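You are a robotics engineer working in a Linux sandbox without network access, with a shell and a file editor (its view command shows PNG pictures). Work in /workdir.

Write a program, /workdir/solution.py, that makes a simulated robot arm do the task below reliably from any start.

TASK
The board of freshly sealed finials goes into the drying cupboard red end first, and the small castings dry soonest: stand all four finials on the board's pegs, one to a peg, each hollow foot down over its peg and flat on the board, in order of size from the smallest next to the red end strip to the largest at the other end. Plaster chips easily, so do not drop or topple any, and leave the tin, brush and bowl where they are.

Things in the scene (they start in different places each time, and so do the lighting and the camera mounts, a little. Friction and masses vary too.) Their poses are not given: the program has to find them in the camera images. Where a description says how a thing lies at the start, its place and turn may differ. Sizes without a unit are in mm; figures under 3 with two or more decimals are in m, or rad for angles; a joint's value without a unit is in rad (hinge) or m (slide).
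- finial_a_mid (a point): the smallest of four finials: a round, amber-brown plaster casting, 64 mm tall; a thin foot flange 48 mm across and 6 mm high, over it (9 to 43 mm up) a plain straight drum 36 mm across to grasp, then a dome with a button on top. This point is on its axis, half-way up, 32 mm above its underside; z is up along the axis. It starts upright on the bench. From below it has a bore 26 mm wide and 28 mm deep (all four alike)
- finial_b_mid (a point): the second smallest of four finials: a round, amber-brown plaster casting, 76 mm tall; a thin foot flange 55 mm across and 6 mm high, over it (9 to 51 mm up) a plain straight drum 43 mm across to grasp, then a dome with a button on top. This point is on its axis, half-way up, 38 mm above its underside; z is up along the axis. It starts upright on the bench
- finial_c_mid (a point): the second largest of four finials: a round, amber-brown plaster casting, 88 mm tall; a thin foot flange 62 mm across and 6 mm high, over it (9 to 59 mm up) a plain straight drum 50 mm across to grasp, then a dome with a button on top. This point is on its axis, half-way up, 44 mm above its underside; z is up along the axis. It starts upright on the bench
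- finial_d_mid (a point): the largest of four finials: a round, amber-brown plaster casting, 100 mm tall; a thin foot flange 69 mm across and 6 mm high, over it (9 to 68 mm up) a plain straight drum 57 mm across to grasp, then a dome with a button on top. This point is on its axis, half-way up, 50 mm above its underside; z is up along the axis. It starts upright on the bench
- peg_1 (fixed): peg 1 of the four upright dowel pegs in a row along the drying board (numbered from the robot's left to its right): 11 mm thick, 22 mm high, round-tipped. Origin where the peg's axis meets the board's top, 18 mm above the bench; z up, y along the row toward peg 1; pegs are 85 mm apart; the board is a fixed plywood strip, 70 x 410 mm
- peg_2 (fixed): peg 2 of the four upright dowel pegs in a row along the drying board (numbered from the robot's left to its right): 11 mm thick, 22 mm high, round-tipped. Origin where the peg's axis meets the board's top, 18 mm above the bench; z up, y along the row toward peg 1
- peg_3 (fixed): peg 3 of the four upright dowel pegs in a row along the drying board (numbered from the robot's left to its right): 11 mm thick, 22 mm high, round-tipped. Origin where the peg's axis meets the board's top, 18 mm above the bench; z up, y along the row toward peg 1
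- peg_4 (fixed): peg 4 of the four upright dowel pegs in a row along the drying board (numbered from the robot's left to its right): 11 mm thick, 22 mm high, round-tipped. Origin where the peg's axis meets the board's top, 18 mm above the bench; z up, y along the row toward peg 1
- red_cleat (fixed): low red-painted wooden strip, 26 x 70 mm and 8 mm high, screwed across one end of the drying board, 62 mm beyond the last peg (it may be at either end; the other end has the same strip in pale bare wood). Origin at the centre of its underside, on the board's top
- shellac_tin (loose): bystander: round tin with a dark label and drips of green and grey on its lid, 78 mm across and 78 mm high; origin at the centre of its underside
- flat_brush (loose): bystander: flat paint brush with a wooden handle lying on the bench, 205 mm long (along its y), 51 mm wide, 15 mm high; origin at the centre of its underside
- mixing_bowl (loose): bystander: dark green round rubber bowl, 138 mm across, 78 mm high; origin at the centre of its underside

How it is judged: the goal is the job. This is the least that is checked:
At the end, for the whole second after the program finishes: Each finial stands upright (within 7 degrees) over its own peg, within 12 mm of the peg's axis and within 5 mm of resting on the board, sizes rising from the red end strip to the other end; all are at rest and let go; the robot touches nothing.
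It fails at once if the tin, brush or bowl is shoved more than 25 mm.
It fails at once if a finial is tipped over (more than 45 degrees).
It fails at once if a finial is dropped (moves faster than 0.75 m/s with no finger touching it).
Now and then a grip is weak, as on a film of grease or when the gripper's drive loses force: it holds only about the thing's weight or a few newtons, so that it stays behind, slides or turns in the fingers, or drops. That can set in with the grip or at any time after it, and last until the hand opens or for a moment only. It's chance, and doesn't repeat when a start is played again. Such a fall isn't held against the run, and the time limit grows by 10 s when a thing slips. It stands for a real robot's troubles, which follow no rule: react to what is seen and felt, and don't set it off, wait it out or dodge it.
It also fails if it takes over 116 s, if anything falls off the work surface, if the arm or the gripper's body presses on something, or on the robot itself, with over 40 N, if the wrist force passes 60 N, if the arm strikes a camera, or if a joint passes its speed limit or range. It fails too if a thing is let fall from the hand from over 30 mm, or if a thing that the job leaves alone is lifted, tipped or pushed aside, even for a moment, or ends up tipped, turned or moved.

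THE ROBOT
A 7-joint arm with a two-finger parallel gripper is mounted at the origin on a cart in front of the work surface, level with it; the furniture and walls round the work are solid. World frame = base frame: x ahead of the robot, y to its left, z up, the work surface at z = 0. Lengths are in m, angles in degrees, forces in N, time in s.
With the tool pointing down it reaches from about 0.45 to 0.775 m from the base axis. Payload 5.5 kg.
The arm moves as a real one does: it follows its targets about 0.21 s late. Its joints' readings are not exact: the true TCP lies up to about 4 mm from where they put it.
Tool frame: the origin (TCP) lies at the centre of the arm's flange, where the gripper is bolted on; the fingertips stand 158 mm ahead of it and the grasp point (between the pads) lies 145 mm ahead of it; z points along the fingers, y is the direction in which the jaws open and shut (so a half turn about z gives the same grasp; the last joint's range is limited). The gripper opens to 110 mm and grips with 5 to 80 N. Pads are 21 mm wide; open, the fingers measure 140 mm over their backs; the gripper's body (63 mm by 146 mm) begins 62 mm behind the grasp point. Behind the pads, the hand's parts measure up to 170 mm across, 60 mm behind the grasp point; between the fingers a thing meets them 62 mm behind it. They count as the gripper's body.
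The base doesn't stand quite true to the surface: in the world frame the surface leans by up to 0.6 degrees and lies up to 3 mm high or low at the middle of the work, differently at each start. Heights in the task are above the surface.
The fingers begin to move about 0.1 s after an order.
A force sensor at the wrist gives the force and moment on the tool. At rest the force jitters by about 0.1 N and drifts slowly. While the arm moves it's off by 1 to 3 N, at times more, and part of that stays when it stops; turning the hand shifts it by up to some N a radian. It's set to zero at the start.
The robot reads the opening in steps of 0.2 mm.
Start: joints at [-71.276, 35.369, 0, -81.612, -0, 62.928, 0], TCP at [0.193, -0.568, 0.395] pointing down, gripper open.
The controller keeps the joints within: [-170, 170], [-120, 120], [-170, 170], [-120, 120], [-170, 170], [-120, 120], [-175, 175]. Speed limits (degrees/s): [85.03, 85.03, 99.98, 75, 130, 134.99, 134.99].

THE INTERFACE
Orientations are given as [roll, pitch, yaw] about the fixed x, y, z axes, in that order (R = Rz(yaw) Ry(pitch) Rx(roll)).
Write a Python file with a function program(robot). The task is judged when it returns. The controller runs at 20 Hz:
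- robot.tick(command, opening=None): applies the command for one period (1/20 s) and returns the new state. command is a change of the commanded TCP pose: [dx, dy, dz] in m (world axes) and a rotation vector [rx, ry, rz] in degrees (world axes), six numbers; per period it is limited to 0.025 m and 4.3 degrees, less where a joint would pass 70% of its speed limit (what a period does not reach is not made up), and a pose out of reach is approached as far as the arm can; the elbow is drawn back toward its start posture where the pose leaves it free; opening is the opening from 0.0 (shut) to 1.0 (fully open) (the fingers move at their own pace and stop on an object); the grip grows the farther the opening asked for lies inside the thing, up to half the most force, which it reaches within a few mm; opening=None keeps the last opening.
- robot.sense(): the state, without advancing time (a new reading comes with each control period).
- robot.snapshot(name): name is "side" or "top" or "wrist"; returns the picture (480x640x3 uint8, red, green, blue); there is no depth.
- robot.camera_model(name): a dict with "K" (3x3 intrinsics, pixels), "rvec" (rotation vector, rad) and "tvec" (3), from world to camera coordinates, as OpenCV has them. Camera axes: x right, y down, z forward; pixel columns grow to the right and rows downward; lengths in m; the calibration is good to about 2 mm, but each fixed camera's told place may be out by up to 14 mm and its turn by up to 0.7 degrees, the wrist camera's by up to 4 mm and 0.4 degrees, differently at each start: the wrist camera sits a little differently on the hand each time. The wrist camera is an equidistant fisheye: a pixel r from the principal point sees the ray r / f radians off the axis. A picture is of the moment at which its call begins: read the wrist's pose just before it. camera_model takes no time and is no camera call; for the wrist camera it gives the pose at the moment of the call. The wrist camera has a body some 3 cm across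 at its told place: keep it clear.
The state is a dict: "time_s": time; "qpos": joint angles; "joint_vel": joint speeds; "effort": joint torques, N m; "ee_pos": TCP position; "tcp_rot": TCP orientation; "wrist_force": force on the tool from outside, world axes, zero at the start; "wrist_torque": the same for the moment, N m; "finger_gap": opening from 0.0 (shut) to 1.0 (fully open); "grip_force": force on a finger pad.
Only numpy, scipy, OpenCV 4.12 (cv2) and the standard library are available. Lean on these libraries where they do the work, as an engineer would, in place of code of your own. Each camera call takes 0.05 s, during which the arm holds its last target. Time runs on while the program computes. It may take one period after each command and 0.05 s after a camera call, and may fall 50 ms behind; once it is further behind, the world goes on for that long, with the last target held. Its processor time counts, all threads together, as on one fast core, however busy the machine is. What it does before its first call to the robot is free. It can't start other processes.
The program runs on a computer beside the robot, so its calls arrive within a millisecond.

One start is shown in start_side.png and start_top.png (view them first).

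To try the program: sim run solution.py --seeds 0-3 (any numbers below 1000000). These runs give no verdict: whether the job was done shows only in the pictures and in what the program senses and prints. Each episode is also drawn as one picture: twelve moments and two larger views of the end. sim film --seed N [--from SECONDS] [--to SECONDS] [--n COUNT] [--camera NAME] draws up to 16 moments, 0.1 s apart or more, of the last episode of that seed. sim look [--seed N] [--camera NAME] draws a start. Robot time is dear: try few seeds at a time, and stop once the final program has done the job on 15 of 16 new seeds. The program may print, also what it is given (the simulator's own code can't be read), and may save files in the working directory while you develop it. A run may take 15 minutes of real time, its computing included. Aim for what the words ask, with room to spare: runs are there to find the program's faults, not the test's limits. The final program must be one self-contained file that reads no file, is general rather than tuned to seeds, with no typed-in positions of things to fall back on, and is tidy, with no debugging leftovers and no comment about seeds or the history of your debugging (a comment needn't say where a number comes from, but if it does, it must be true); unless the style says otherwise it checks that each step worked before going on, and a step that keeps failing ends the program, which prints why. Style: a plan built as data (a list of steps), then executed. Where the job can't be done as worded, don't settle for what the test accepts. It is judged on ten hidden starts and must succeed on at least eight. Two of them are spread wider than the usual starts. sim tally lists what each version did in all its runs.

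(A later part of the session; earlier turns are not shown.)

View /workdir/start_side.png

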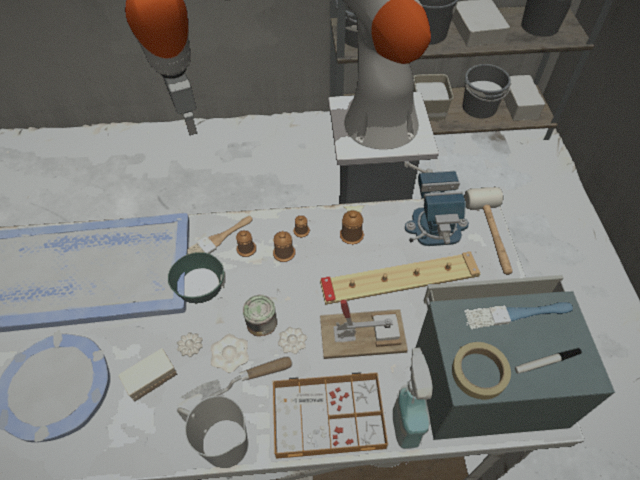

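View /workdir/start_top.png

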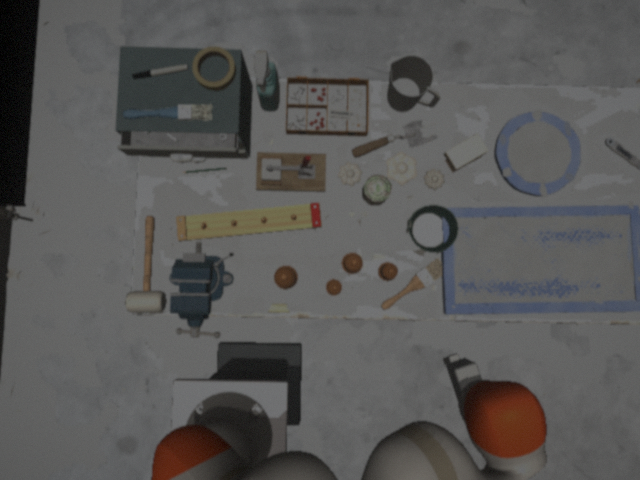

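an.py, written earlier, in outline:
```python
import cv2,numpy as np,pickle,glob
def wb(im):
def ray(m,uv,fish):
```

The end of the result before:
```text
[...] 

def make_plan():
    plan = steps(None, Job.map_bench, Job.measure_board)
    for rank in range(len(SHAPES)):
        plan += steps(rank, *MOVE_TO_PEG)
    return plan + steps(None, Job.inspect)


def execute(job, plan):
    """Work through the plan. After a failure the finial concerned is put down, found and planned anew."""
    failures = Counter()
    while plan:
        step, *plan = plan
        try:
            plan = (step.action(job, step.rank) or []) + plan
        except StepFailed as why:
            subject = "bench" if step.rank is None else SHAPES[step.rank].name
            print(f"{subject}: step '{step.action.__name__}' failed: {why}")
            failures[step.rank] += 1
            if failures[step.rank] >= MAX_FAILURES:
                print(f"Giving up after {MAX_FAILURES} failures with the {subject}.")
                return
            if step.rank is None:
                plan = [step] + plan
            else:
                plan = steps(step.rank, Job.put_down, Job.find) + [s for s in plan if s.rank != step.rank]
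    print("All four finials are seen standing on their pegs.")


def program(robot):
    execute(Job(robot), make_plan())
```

```bash
cd /workdir; sed -n '1,/^# ---.* the arm/p' solution.py; python3 -c "
from an import *
o=D[0]
cv2.imwrite('m0.png',np.hstack([cv2.resize(o[1][2][230:400,400:620,::-1],None,fx=3,fy=3),cv2.resize(o[8][2][130:385,0:200,::-1],None,fx=2,fy=2)]))"
```

View /workdir/m0.png

```text
"""Stand four finials on the drying board's pegs, the smallest next to the red strip.

The overhead camera gives a rough map of the bench. The wrist camera, calibrated on the
finger pads, measures the board and each finial by fitting their known outlines, and watches
the finial in the hand. The job is a list of steps (make_plan) worked through by execute.
Units are metres, radians, newtons and seconds.
"""
import itertools
import math
from collections import Counter, namedtuple

import cv2
import numpy as np
from scipy import ndimage, optimize, sparse, spatial
from scipy.spatial.transform import Rotation, Slerp

cv2.setNumThreads(1)
UP = np.array([0.0, 0.0, 1.0])

# The arm and hand
PERIOD = 0.05
SHOULDER_HEIGHT, UPPER_ARM, FOREARM, WRIST_TO_FLANGE = 0.36, 0.42, 0.40, 0.126
NEAREST_WRIST, FARTHEST_WRIST = 0.42, 0.78  # from the shoulder, with the elbow inside its range
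GRASP_AHEAD, TIP_AHEAD = 0.145, 0.158
MAX_GAP, PAD_WIDTH, PAD_LENGTH = 0.110, 0.021, 0.026

# The board
BOARD_LENGTH, BOARD_WIDTH, BOARD_TOP = 0.410, 0.070, 0.018
PEG_PITCH, PEG_HEIGHT, PEG_RING = 0.085, 0.022, 0.009
STRIP_AT, STRIP_WIDTH, STRIP_HEIGHT = 1.5 * PEG_PITCH + 0.062, 0.026, 0.008

# How the work is done
AREA = (0.28, -0.75), (0.84, 0.50)  # corners of the searched region in front of the robot
TRAVEL_HEIGHT = 0.160               # of the grasp point: the fingertips clear all that stands about
SURVEY_HEIGHT = 0.215               # of the grasp point: the wrist camera sees the whole board
SEARCH_HEIGHT = 0.270               # of the grasp point, when looking for a lost finial
TURNING_HEIGHT = 0.190              # of the grasp point, when turning a fallen finial over
CARRY_HEIGHTS = (0.06, 0.08, 0.10, 0.12, 0.14)  # of the foot: the lowest free one is used
JAW_PLAY = 0.018                    # extra opening round a finial that is not gripped
SQUEEZE = 0.005                     # opening asked for inside the drum
UPRIGHT = math.radians(7)           # a finial that leans less than this counts as standing
TURNED = math.radians(12)           # the least turn in the fingers that the wrist camera can vouch for
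NO_GRIP = 0.3                       # a pad force below this means that the fingers are empty
MAX_FAILURES = 5                    # for each finial, and for the steps that concern none


class StepFailed(Exception):
    """A step did not do what it should; the message says what was seen or felt."""


def heading(angle):
    return np.array([math.cos(angle), math.sin(angle), 0.0])


def unit(vector):
    return vector / np.linalg.norm(vector)


def leaning(axis):
    return math.acos(min(axis[2], 1.0))


def swing(a, b):
    """The shortest rotation that takes direction a to direction b."""
    return Rotation.align_vectors(b, a)[0]


def turns_between(first, last, shares):
    return Slerp([0, 1], Rotation.concatenate([first, last]))(shares)


def distances_along(path):
    return np.r_[0, np.cumsum(np.linalg.norm(np.diff(path, axis=0), axis=1) + 1e-9)]


def round_the_base(first, last, count):
    """Points from one place to another that keep their distance from the robot's base."""
    r, a, z = np.linspace(*[(math.hypot(*p[:2]), math.atan2(p[1], p[0]), p[2]) for p in (first, last)], count).T
    return np.c_[r * np.cos(a), r * np.sin(a), z]


def pointing_down(yaw):
    return Rotation.from_euler("xyz", [math.pi, 0, yaw])


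def hand_over(place, yaw):
    """The hand pointing down, leant outward as far as a place very near the base requires."""
    short = max(NEAREST_WRIST - np.linalg.norm(place[:2]), 0.0)
    return Rotation.from_rotvec(unit(np.cross(UP, place)) * short / (GRASP_AHEAD + WRIST_TO_FLANGE)) * pointing_down(yaw)


def vantage(place):
    """The nearest point to a place that the hand can comfortably look down from."""
    return unit(place * (1, 1, 0)) * np.clip(np.linalg.norm(place[:2]), 0.45, 0.68)


def level_grid(low, high, cell, height):
    """Points of a level plane; rows run along x and columns along y."""
    x, y = np.meshgrid(np.arange(low[0], high[0], cell), np.arange(low[1], high[1], cell), indexing="ij")
    return np.dstack([x, y, np.full_like(x, height)])


# ---------------------------------------------------------------- shapes

class Shape:
    """A finial as a solid of revolution, with a table of distances to its surface."""
    CELL, MARGIN = 0.00025, 0.06
    OUTLINE_INSET = 0.00055  # outlines in the pictures lie this far inside the nominal surface

    def __init__(self, name, height, flange, drum, drum_top):
        self.name, self.height = name, height
        self.flange_r, self.drum_r = flange / 2, drum / 2
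        self.grip_height = drum_top - PAD_LENGTH / 2
        r, z = np.meshgrid(np.arange(0, 0.1, self.CELL), np.arange(-self.MARGIN, height + self.MARGIN, self.CELL))
        wide, high = r / self.drum_r, z / height
        solid = (z >= 0) & (((z <= 0.006) & (r <= self.flange_r)) | ((high <= 0.755) & (wide <= 1)))
        solid |= np.hypot(wide, (high - 0.755) / 0.14) <= 1           # dome
        solid |= np.hypot(wide / 0.425, (high - 0.938) / 0.062) <= 1  # button
        outside, inside = (cv2.distanceTransform(np.uint8(mask), cv2.DIST_L2, cv2.DIST_MASK_PRECISE)
                           for mask in (~solid, solid))
        self.table = np.float32(np.where(solid, 0.5 - inside, outside - 0.5) * self.CELL + self.OUTLINE_INSET)
        rings = [(r[0, row].max(), level) for row, level in zip(solid[::32], z[::32, 0]) if row.any()]
        self.skin = np.array([radius * heading(a) + level * UP for radius, level in rings + [(0.003, height)]
                              for a in np.arange(20) * math.pi / 10])

    def points(self, seen):
        """Points on the surface of the finial as it was seen."""
        return seen.foot + swing(UP, seen.axis).apply(self.skin)

    def miss(self, foot, axis, eye, rays):
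        """How far each ray passes outside the finial (negative: through it)."""
        start = eye - foot
        rise, along = rays @ axis, rays @ start
        nearest = rise * self.height / 2 - along
        for reach, count in ((0.06, 31), (0.003, 11)):
            t = nearest[:, None] + np.linspace(-reach, reach, count)
            z = start @ axis + t * rise[:, None]
            r = np.sqrt(np.maximum(start @ start + 2 * t * along[:, None] + t * t - z * z, 0))
            d = cv2.remap(self.table, np.float32(r / self.CELL), np.float32((z + self.MARGIN) / self.CELL),
                          cv2.INTER_LINEAR, borderMode=cv2.BORDER_REPLICATE)
            nearest = t[np.arange(len(t)), d.argmin(1)]
        return d.min(1).astype(float)


SHAPES = [Shape("smallest finial", 0.064, 0.048, 0.036, 0.043),
          Shape("second smallest finial", 0.076, 0.055, 0.043, 0.051),
          Shape("second largest finial", 0.088, 0.062, 0.050, 0.059),
          Shape("largest finial", 0.100, 0.069, 0.057, 0.068)]

# A finial as seen: centre of its underside, its axis, and the share of its outline that was found.
Sighting = namedtuple("Sighting", "foot axis seen")


class Board(namedtuple("Board", "centre angle")):
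    """The centre of the board's top, and the row's direction away from the red strip."""

    def peg(self, rank):
        return self.centre + heading(self.angle) * (rank - 1.5) * PEG_PITCH

    def local(self, points):
        offset = points - self.centre
        return offset @ heading(self.angle), offset @ heading(self.angle + math.pi / 2)

    def distance(self, points, middle=0.0, length=BOARD_LENGTH, bevel=(0.0, 0.0)):
        """Level distance of points outside the board, or outside a stretch at each end of it."""
        along, across = self.local(points)
        return np.maximum(np.abs(np.abs(along) - middle) - length / 2 + bevel[0], np.abs(across) - BOARD_WIDTH / 2 + bevel[1])

    def miss(self, eye, rays, bevel):
        """How far each ray passes outside the board's outline or, in its midst, the ring round a peg."""
        def hits(z):
            return eye + rays * ((self.centre[2] + z - eye[2]) / rays[:, 2:])

        slabs = ((-BOARD_TOP, 0, BOARD_LENGTH), (0, 0, BOARD_LENGTH), (STRIP_HEIGHT, STRIP_AT, STRIP_WIDTH))
        outline = np.min([self.distance(hits(z), middle, length, bevel) for z, middle, length in slabs], axis=0)
        along, across = self.local(hits(0))
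        ring = np.hypot(along % PEG_PITCH - PEG_PITCH / 2, across) - PEG_RING
        return np.where(outline < -0.018, ring, outline)

    def hand_yaw(self):
        """The yaw with the jaws along the row, which keeps the hand within the board's width."""
        return self.angle % math.pi + math.pi / 2


# ---------------------------------------------------------------- vision

class View:
    """One picture with its camera geometry and two colour cues that shadows do not change."""

    def __init__(self, image, model, fisheye):
        self.image, self.fisheye = image, fisheye
        K = np.asarray(model["K"], float)
        self.focal, self.centre = np.diag(K)[:2], K[:2, 2]
        self.turn = Rotation.from_rotvec(np.ravel(model["rvec"])).as_matrix()
        self.eye = -self.turn.T @ np.ravel(model["tvec"])
        log = cv2.LUT(image, np.log(np.arange(256, dtype=np.float32) + 6))

        def ratio(a, b):
            cue = log[..., a] - log[..., b]
            return cv2.GaussianBlur(cue - np.median(cue[::8, ::8]), (0, 0), 1.0)

        self.warmth, self.redness = ratio(0, 2), ratio(0, 1)
        self.brightness = log[..., 1].copy()

    def rays(self, pixels):
        xy = (pixels - self.centre) / self.focal
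        r = np.maximum(np.linalg.norm(xy, axis=-1, keepdims=True), 1e-9)
        off_axis = r if self.fisheye else np.arctan(r)
        return np.concatenate([xy / r * np.sin(off_axis), np.cos(off_axis)], -1) @ self.turn

    def project(self, points):
        p = (points - self.eye) @ self.turn.T
        r = np.maximum(np.linalg.norm(p[..., :2], axis=-1, keepdims=True), 1e-9)
        scale = np.arctan2(r, p[..., 2:]) / r if self.fisheye else 1 / p[..., 2:]
        return p[..., :2] * scale * self.focal + self.centre

    def sample(self, cue, points):
        """A cue's values at a two-dimensional array of world points."""
        return cv2.remap(cue, np.float32(self.project(points)), None, cv2.INTER_LINEAR)

    def pixel_size(self, point):
        return np.linalg.norm(point - self.eye) / self.focal[0]

    def edges(self):
        """Rays through the borders of warm-coloured things, and rays one pixel inside them."""
        blue = cv2.GaussianBlur(np.float32(self.image[..., 2]), (0, 0), 0.7)
        gx, gy = (-cv2.Sobel(blue, cv2.CV_32F, *order) for order in ((1, 0), (0, 1)))
        v, u = np.nonzero(cv2.Canny(np.int16(gx), np.int16(gy), 16, 28, L2gradient=True))
        slope = cv2.magnitude(gx, gy)
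        pixels, inward = np.c_[u, v].astype(float), np.c_[gx[v, u], gy[v, u]] / slope[v, u, None]

        def across(cue, step):
            return ndimage.map_coordinates(cue, (pixels + step * inward).T[::-1], order=1, mode="nearest")

        inside = across(self.warmth, 2.5)
        keep = (inside > 0.25) & (inside - across(self.warmth, -2.5) > 0.17)
        pixels, inward = pixels[keep], inward[keep]
        a, b, c = (across(slope, step) for step in (-1, 0, 1))
        pixels += inward * np.clip((c - a) / np.maximum(4 * b - 2 * a - 2 * c, 1e-6), -1, 1)[:, None]
        return np.stack([self.rays(pixels), self.rays(pixels + inward)])


def fit_outline(miss, guess, spread, edges, gates, pixel):
    """Adjust a solid's parameters until the edge rays graze it; return them and the grazing rays."""
    params, spread = np.array(guess, float), np.array(spread, float)

    def within(gate):
        d = miss(params, edges[0])
        return edges[0][(np.abs(d) < gate) & (d - miss(params, edges[1]) > 0.6 * pixel)]

    def cost(p, rays, scale):
        e = miss(p, rays) / scale
        return np.r_[np.sign(e) * np.sqrt(np.log1p(e * e)), (p - guess) / spread]

    def slopes(p, *args):
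        return optimize.approx_fprime(p, cost, spread / 100, *args)

    if edges.shape[1] < 12:
        return params, edges[0, :0]
    for gate in gates:
        rays = within(max(gate, 2 * pixel))
        if len(rays) < 12:
            break
        params = optimize.least_squares(cost, params, slopes, x_scale=spread, max_nfev=7, ftol=1e-3,
                                        args=(rays[::1 + len(rays) // 200], max(gate / 4, pixel / 2))).x
    return params, within(max(pixel, 0.0006))


def fit_finial(view, edges, shape, foot, axis=UP, spread=(0.02, 0.02, 0.004), lean=0.0, reach=0.012):
    """The finial whose outline fits best near a guess; its axis is fitted too if it may lean."""
    sight = foot + axis * shape.height / 2 - view.eye
    close = edges[0] @ unit(sight) > math.cos((0.6 * shape.height + 2 * reach) / np.linalg.norm(sight))
    sideways = np.linalg.svd(axis[None])[2][1:]
    pivot = shape.height / 2

    def pose(p):
        fitted = unit(axis + p[3:] @ sideways) if lean else axis
        return p[:3] - pivot * fitted, fitted

    free = 2 if lean else 0
    params, grazing = fit_outline(lambda p, rays: shape.miss(*pose(p), view.eye, rays),
                                  np.r_[foot + pivot * axis, [0.0] * free], np.r_[spread, [lean] * free],
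                                  edges[:, close], (reach, 0.005, 0.002), view.pixel_size(foot))
    around = view.project(view.eye + grazing) - view.project(params[:3])
    sectors = np.floor(np.arctan2(around[:, 1], around[:, 0]) / math.radians(10))
    return Sighting(*pose(params), len(np.unique(sectors)) / 36)


def fit_any_way_up(view, edges, shape, middle):
    """The best fit near a place on the bench for a finial that may stand, lean or lie.

    A fit that floats or sinks is refused: it is a finial of another size at a false distance.
    """
    sag = (shape.flange_r - shape.drum_r) / (0.78 * shape.height)
    best = Sighting(middle, UP, 0.0)
    for axis in [UP] + [unit(heading(a) - sag * UP) for a in np.arange(8) * math.pi / 4]:
        centre = middle + UP * (shape.height / 2 if axis is UP else shape.drum_r + 0.002)
        fit = Sighting(centre - axis * shape.height / 2, axis, 0.0)
        for _ in range(2):
            fit = fit_finial(view, edges, shape, fit.foot, fit.axis, (0.02, 0.02, 0.01), lean=0.3, reach=0.016)
        if fit.seen > best.seen and -0.015 < shape.points(fit)[:, 2].min() - middle[2] < BOARD_TOP + 0.012:
            best = fit
        if best.seen > 0.95:
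            break
    return best


def fit_board(view, guess, spread, gates):
    """The board fitted to its outline and pegs, and the length of outline that agrees.

    Bevels make the outline a little small, so they are fitted too and the pegs set the scale.
    """
    pixel = view.pixel_size(guess.centre)
    params, grazing = fit_outline(lambda p, rays: Board(p[:3], p[3]).miss(view.eye, rays, p[4:]),
                                  np.r_[guess.centre, guess.angle, 0.0013, 0.001], np.r_[spread, 0.0005, 0.0005],
                                  view.edges(), gates, pixel)
    return Board(params[:3], params[3]), len(grazing) * pixel


def red_end_first(view, board):
    """The same board with its direction leading away from the red strip."""
    ends = [board.centre + STRIP_HEIGHT * UP + side * STRIP_AT * heading(board.angle) for side in (-1, 1)]
    first, last = (np.percentile(view.sample(view.redness, end + level_grid((-0.02, -0.02), (0.021, 0.021), 0.004, 0)), 80)
                   for end in ends)
    if abs(first - last) < 0.25:
        raise StepFailed("neither end of the board is clearly the red one")
    return board if first > last else Board(board.centre, board.angle + math.pi)


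def spot_board(view):
    """Roughly where the board lies: the best match for a wood-coloured strip of its size."""
    cell = 0.008
    grid = level_grid(*AREA, cell, BOARD_TOP)
    wood = np.float32(view.sample(view.warmth, grid) > 0.2)
    window = level_grid((-30, -30), (31, 31), 1.0, 0) * cell
    matches = []
    for angle in np.radians(np.arange(0, 180, 4)):
        d = Board(np.zeros(3), angle).distance(window)
        inside, rim = d < 0, (d >= 0) & (d < 0.02)
        score = cv2.filter2D(wood, -1, np.float32(inside / inside.sum() - rim / rim.sum()))
        at = np.unravel_index(score.argmax(), score.shape)
        matches.append((score[at], Board(grid[at], angle)))
    score, board = max(matches, key=lambda match: match[0])
    if score < 0.5:
        raise StepFailed("the board is not in view")
    return board


def amber_patches(views, boards):
    """The amber patches at least a drum wide, clearest first, as (centre on the bench, area).

    Glare can bleach a finial in one view, so several may vote; each comes with the board as
    it sees it, which lines the views up. Places and areas are those of the first view.
    """
    grid = level_grid(*AREA, 0.003, 0.03)
    on_board = boards[0].distance(grid) < 0.004
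    maps = []
    for view, board in zip(views, boards):
        points = grid + board.centre - boards[0].centre
        amber = np.minimum(view.sample(view.warmth, points), 1.3) * (view.sample(view.redness, points) < 0.75)
        amber[on_board & (amber < 0.85)] = 0
        maps.append(cv2.morphologyEx(amber, cv2.MORPH_OPEN, cv2.getStructuringElement(cv2.MORPH_ELLIPSE, (9, 9))))
    amber, votes = maps[0], np.mean(maps, axis=0)
    score = cv2.GaussianBlur(votes, (0, 0), 4) - 0.7 * cv2.GaussianBlur(votes, (0, 0), 14)
    peaks = np.argwhere((score == ndimage.maximum_filter(score, 23)) & (score > 0.12))
    patches = []
    for peak in sorted(map(tuple, peaks), key=score.__getitem__, reverse=True)[:6]:
        around = np.linalg.norm(grid - grid[peak], axis=2)
        labels = ndimage.label((amber > 0.6 * np.median(amber[around < 0.012])) & (around < 0.05))[0]
        if labels[peak]:
            patch = grid[labels == labels[peak]]
            patches.append((patch.mean(0) * (1, 1, 0), len(patch)))
    return patches


def spot_clutter(view, board, finials):
    """Points filling the other things: wooden ones lie low, green or blue ones stand, dark ones tallest."""
    grid = level_grid(*AREA, 0.004, 0.05)
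    ground = grid * (1, 1, 0)
    unknown = board.distance(ground) > 0.016
    for foot in finials:
        unknown &= np.linalg.norm(ground - foot, axis=2) > 0.05
    warmth, redness, shade = (view.sample(cue, grid) for cue in (view.warmth, view.redness, view.brightness))
    shade -= np.median(shade)
    plain = ~ndimage.binary_dilation(warmth > 0.35, iterations=2) & (board.distance(ground) > 0)
    cool = ndimage.binary_opening(redness < -0.05, iterations=2) & plain
    green = ndimage.binary_opening((cv2.GaussianBlur(warmth / 2 - redness, (0, 0), 3) > 0.022) & unknown, iterations=6)
    dark_parts = ndimage.binary_closing(cool | (shade < -0.25), iterations=2) & plain
    standing = ndimage.binary_fill_holes(ndimage.binary_propagation(cool, mask=dark_parts))
    standing |= ndimage.binary_dilation(green, np.ones((3, 3)))
    tallest = ndimage.binary_dilation(ndimage.binary_opening(cool & (shade < -0.4)), iterations=3)
    wood = ndimage.binary_opening(view.sample(view.warmth, ground + 0.01 * UP) > 0.13, iterations=2) & unknown
    wood = ndimage.binary_closing(wood, np.ones((9, 9)))
    layers = [(wood, 0.012)] + [(standing, z) for z in (0.02, 0.04, 0.06, 0.078)] + [(tallest, z) for z in (0.095, 0.11)]
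    return np.vstack([ground[::2, ::2][mask[::2, ::2]] + z * UP for mask, z in layers])


def pad_offset(view, tcp, turn, gap):
    """How far from their known place the pads appear, in the tool frame: the camera's mounting error."""
    half, points, outward = PAD_WIDTH / 2, [], []
    for side in (-1, 1):
        y = side * gap / 2
        for a, b, out in (((-half, y, TIP_AHEAD), (half, y, TIP_AHEAD), (0, -side, 0)),
                          ((half, y, TIP_AHEAD), (half, y, TIP_AHEAD - PAD_LENGTH), (0, -side, 0)),
                          ((-half, y, TIP_AHEAD), (-half, y + side * 0.004, TIP_AHEAD), (-1, 0, 0))):
            points += list(np.linspace(a, b, 8)[1:-1])
            outward += [out] * 6
    offset = np.zeros(3)
    for step in (0.0012, 0.0003):
        trials = offset + step * np.mgrid[-5:6, -5:6, -5:6].reshape(3, -1).T
        outer, inner = (view.sample(view.brightness, tcp + (points + trials[:, None] + k * np.array(outward)) @ turn.as_matrix().T)
                        for k in (step + 0.0001, -step - 0.0001))
        contrast = (outer - inner).mean(1)
        offset = trials[contrast.argmax()]
    if contrast.max() < 0.4:
        raise StepFailed("the wrist camera cannot make out the finger pads")
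    return offset


# ---------------------------------------------------------------- room to move

def hand_clearance(points, grasp, turn, gap):
    """The least distance from the hand to any of the points."""
    local = (points - grasp) @ turn.as_matrix()
    local[:, 1] = np.abs(local[:, 1])
    jaw = gap / 2
    boxes = np.array([[(-0.012, jaw, -0.015), (0.012, jaw + 0.017, 0.013)],                # fingertip
                      [(-0.014, jaw, -0.038), (0.014, jaw + 0.024, -0.015)],               # finger
                      [(-0.016, jaw, -0.060), (0.016, jaw + 0.030, -0.038)],               # finger's root
                      [(-0.032, -0.1, -0.150), (0.032, max(0.073, jaw + 0.030), -0.060)],  # body
                      [(-0.095, -0.1, -0.150), (0.000, 0.034, -0.105)],                    # camera
                      [(-0.075, -0.1, -0.350), (0.075, 0.075, -0.150)]])                   # wrist
    beyond = np.maximum(boxes[:, None, 0] - local, local - boxes[:, None, 1])
    return (np.linalg.norm(np.maximum(beyond, 0), axis=2) + np.minimum(beyond.max(2), 0)).min(initial=1.0)


def arm_can_move(first, last):
    """Whether the arm, elbow up, gets from one hand pose to another well inside its joint limits."""
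    count = 12
    turns = turns_between(first[1], last[1], np.linspace(0, 1, count))
    wrist = round_the_base(first[0], last[0], count) - turns.apply((GRASP_AHEAD + WRIST_TO_FLANGE) * UP) - SHOULDER_HEIGHT * UP
    reach = np.linalg.norm(wrist, axis=1)
    if reach.min() < NEAREST_WRIST or reach.max() > FARTHEST_WRIST:
        return False
    pitch = np.arccos(wrist[:, 2] / reach) + np.arccos((reach ** 2 + FOREARM ** 2 - UPPER_ARM ** 2) / (2 * reach * FOREARM))
    forearm = Rotation.from_euler("ZY", np.c_[np.arctan2(wrist[:, 1], wrist[:, 0]), pitch])
    roll, bend, twist = (forearm.inv() * turns).as_euler("ZYZ", degrees=True).T
    return np.abs(roll).max() < 120 and 20 < bend.min() and bend.max() < 112 and np.abs(twist).max() < 150


def nearby(points, centre, radius):
    return points[np.linalg.norm(points[:, :2] - centre[:2], axis=1) < radius]


def room_map(things):
    """A level grid over the work area, and the distance from each of its points to the things."""
    grid = level_grid(*AREA, 0.01, 0.0)
    return grid, spatial.cKDTree(things[:, :2]).query(grid[..., :2], distance_upper_bound=0.15)[0]


def plan_route(start, goal, things, board, radius):
    """A smooth level path that goes round things, is short over the board and keeps to its near side."""
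    grid, room = room_map(things)
    reach = np.linalg.norm(grid, axis=2)
    beyond = (grid - board.centre) @ -heading(board.hand_yaw()) > 0.015
    cost = (1 + 12 * np.clip((radius + 0.035 - room) / 0.035, 0, 1) + 4 * (board.distance(grid) < radius)
            + 12 * beyond + 2000 * np.maximum(np.abs(reach - 0.60) - 0.15, 0)).ravel()
    index = np.arange(cost.size).reshape(room.shape)
    links = [(index[2:-2, 2:-2].ravel(), np.roll(index, step, (0, 1))[2:-2, 2:-2].ravel(), math.hypot(*step))
             for step in ((0, 1), (1, 0), (1, 1), (1, -1), (1, 2), (2, 1), (1, -2), (2, -1))]
    graph = sum(sparse.csr_matrix(((cost[a] + cost[b]) * length, (a, b)), (cost.size, cost.size)) for a, b, length in links)
    places = grid.reshape(-1, 3)
    node, last = (np.linalg.norm(places[:, :2] - p[:2], axis=1).argmin() for p in (start, goal))
    toward_goal = sparse.csgraph.dijkstra(graph, directed=False, indices=last, return_predecessors=True)[1]
    path = [start * (1, 1, 0)]
    while (node := toward_goal[node]) >= 0 and node != last:
        path.append(places[node])
    path = np.array(path + [goal * (1, 1, 0)])
    for _ in range(6):
        path[1:-1] = (path[:-2] + 2 * path[1:-1] + path[2:]) / 4
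    return path


# ---------------------------------------------------------------- the arm
```

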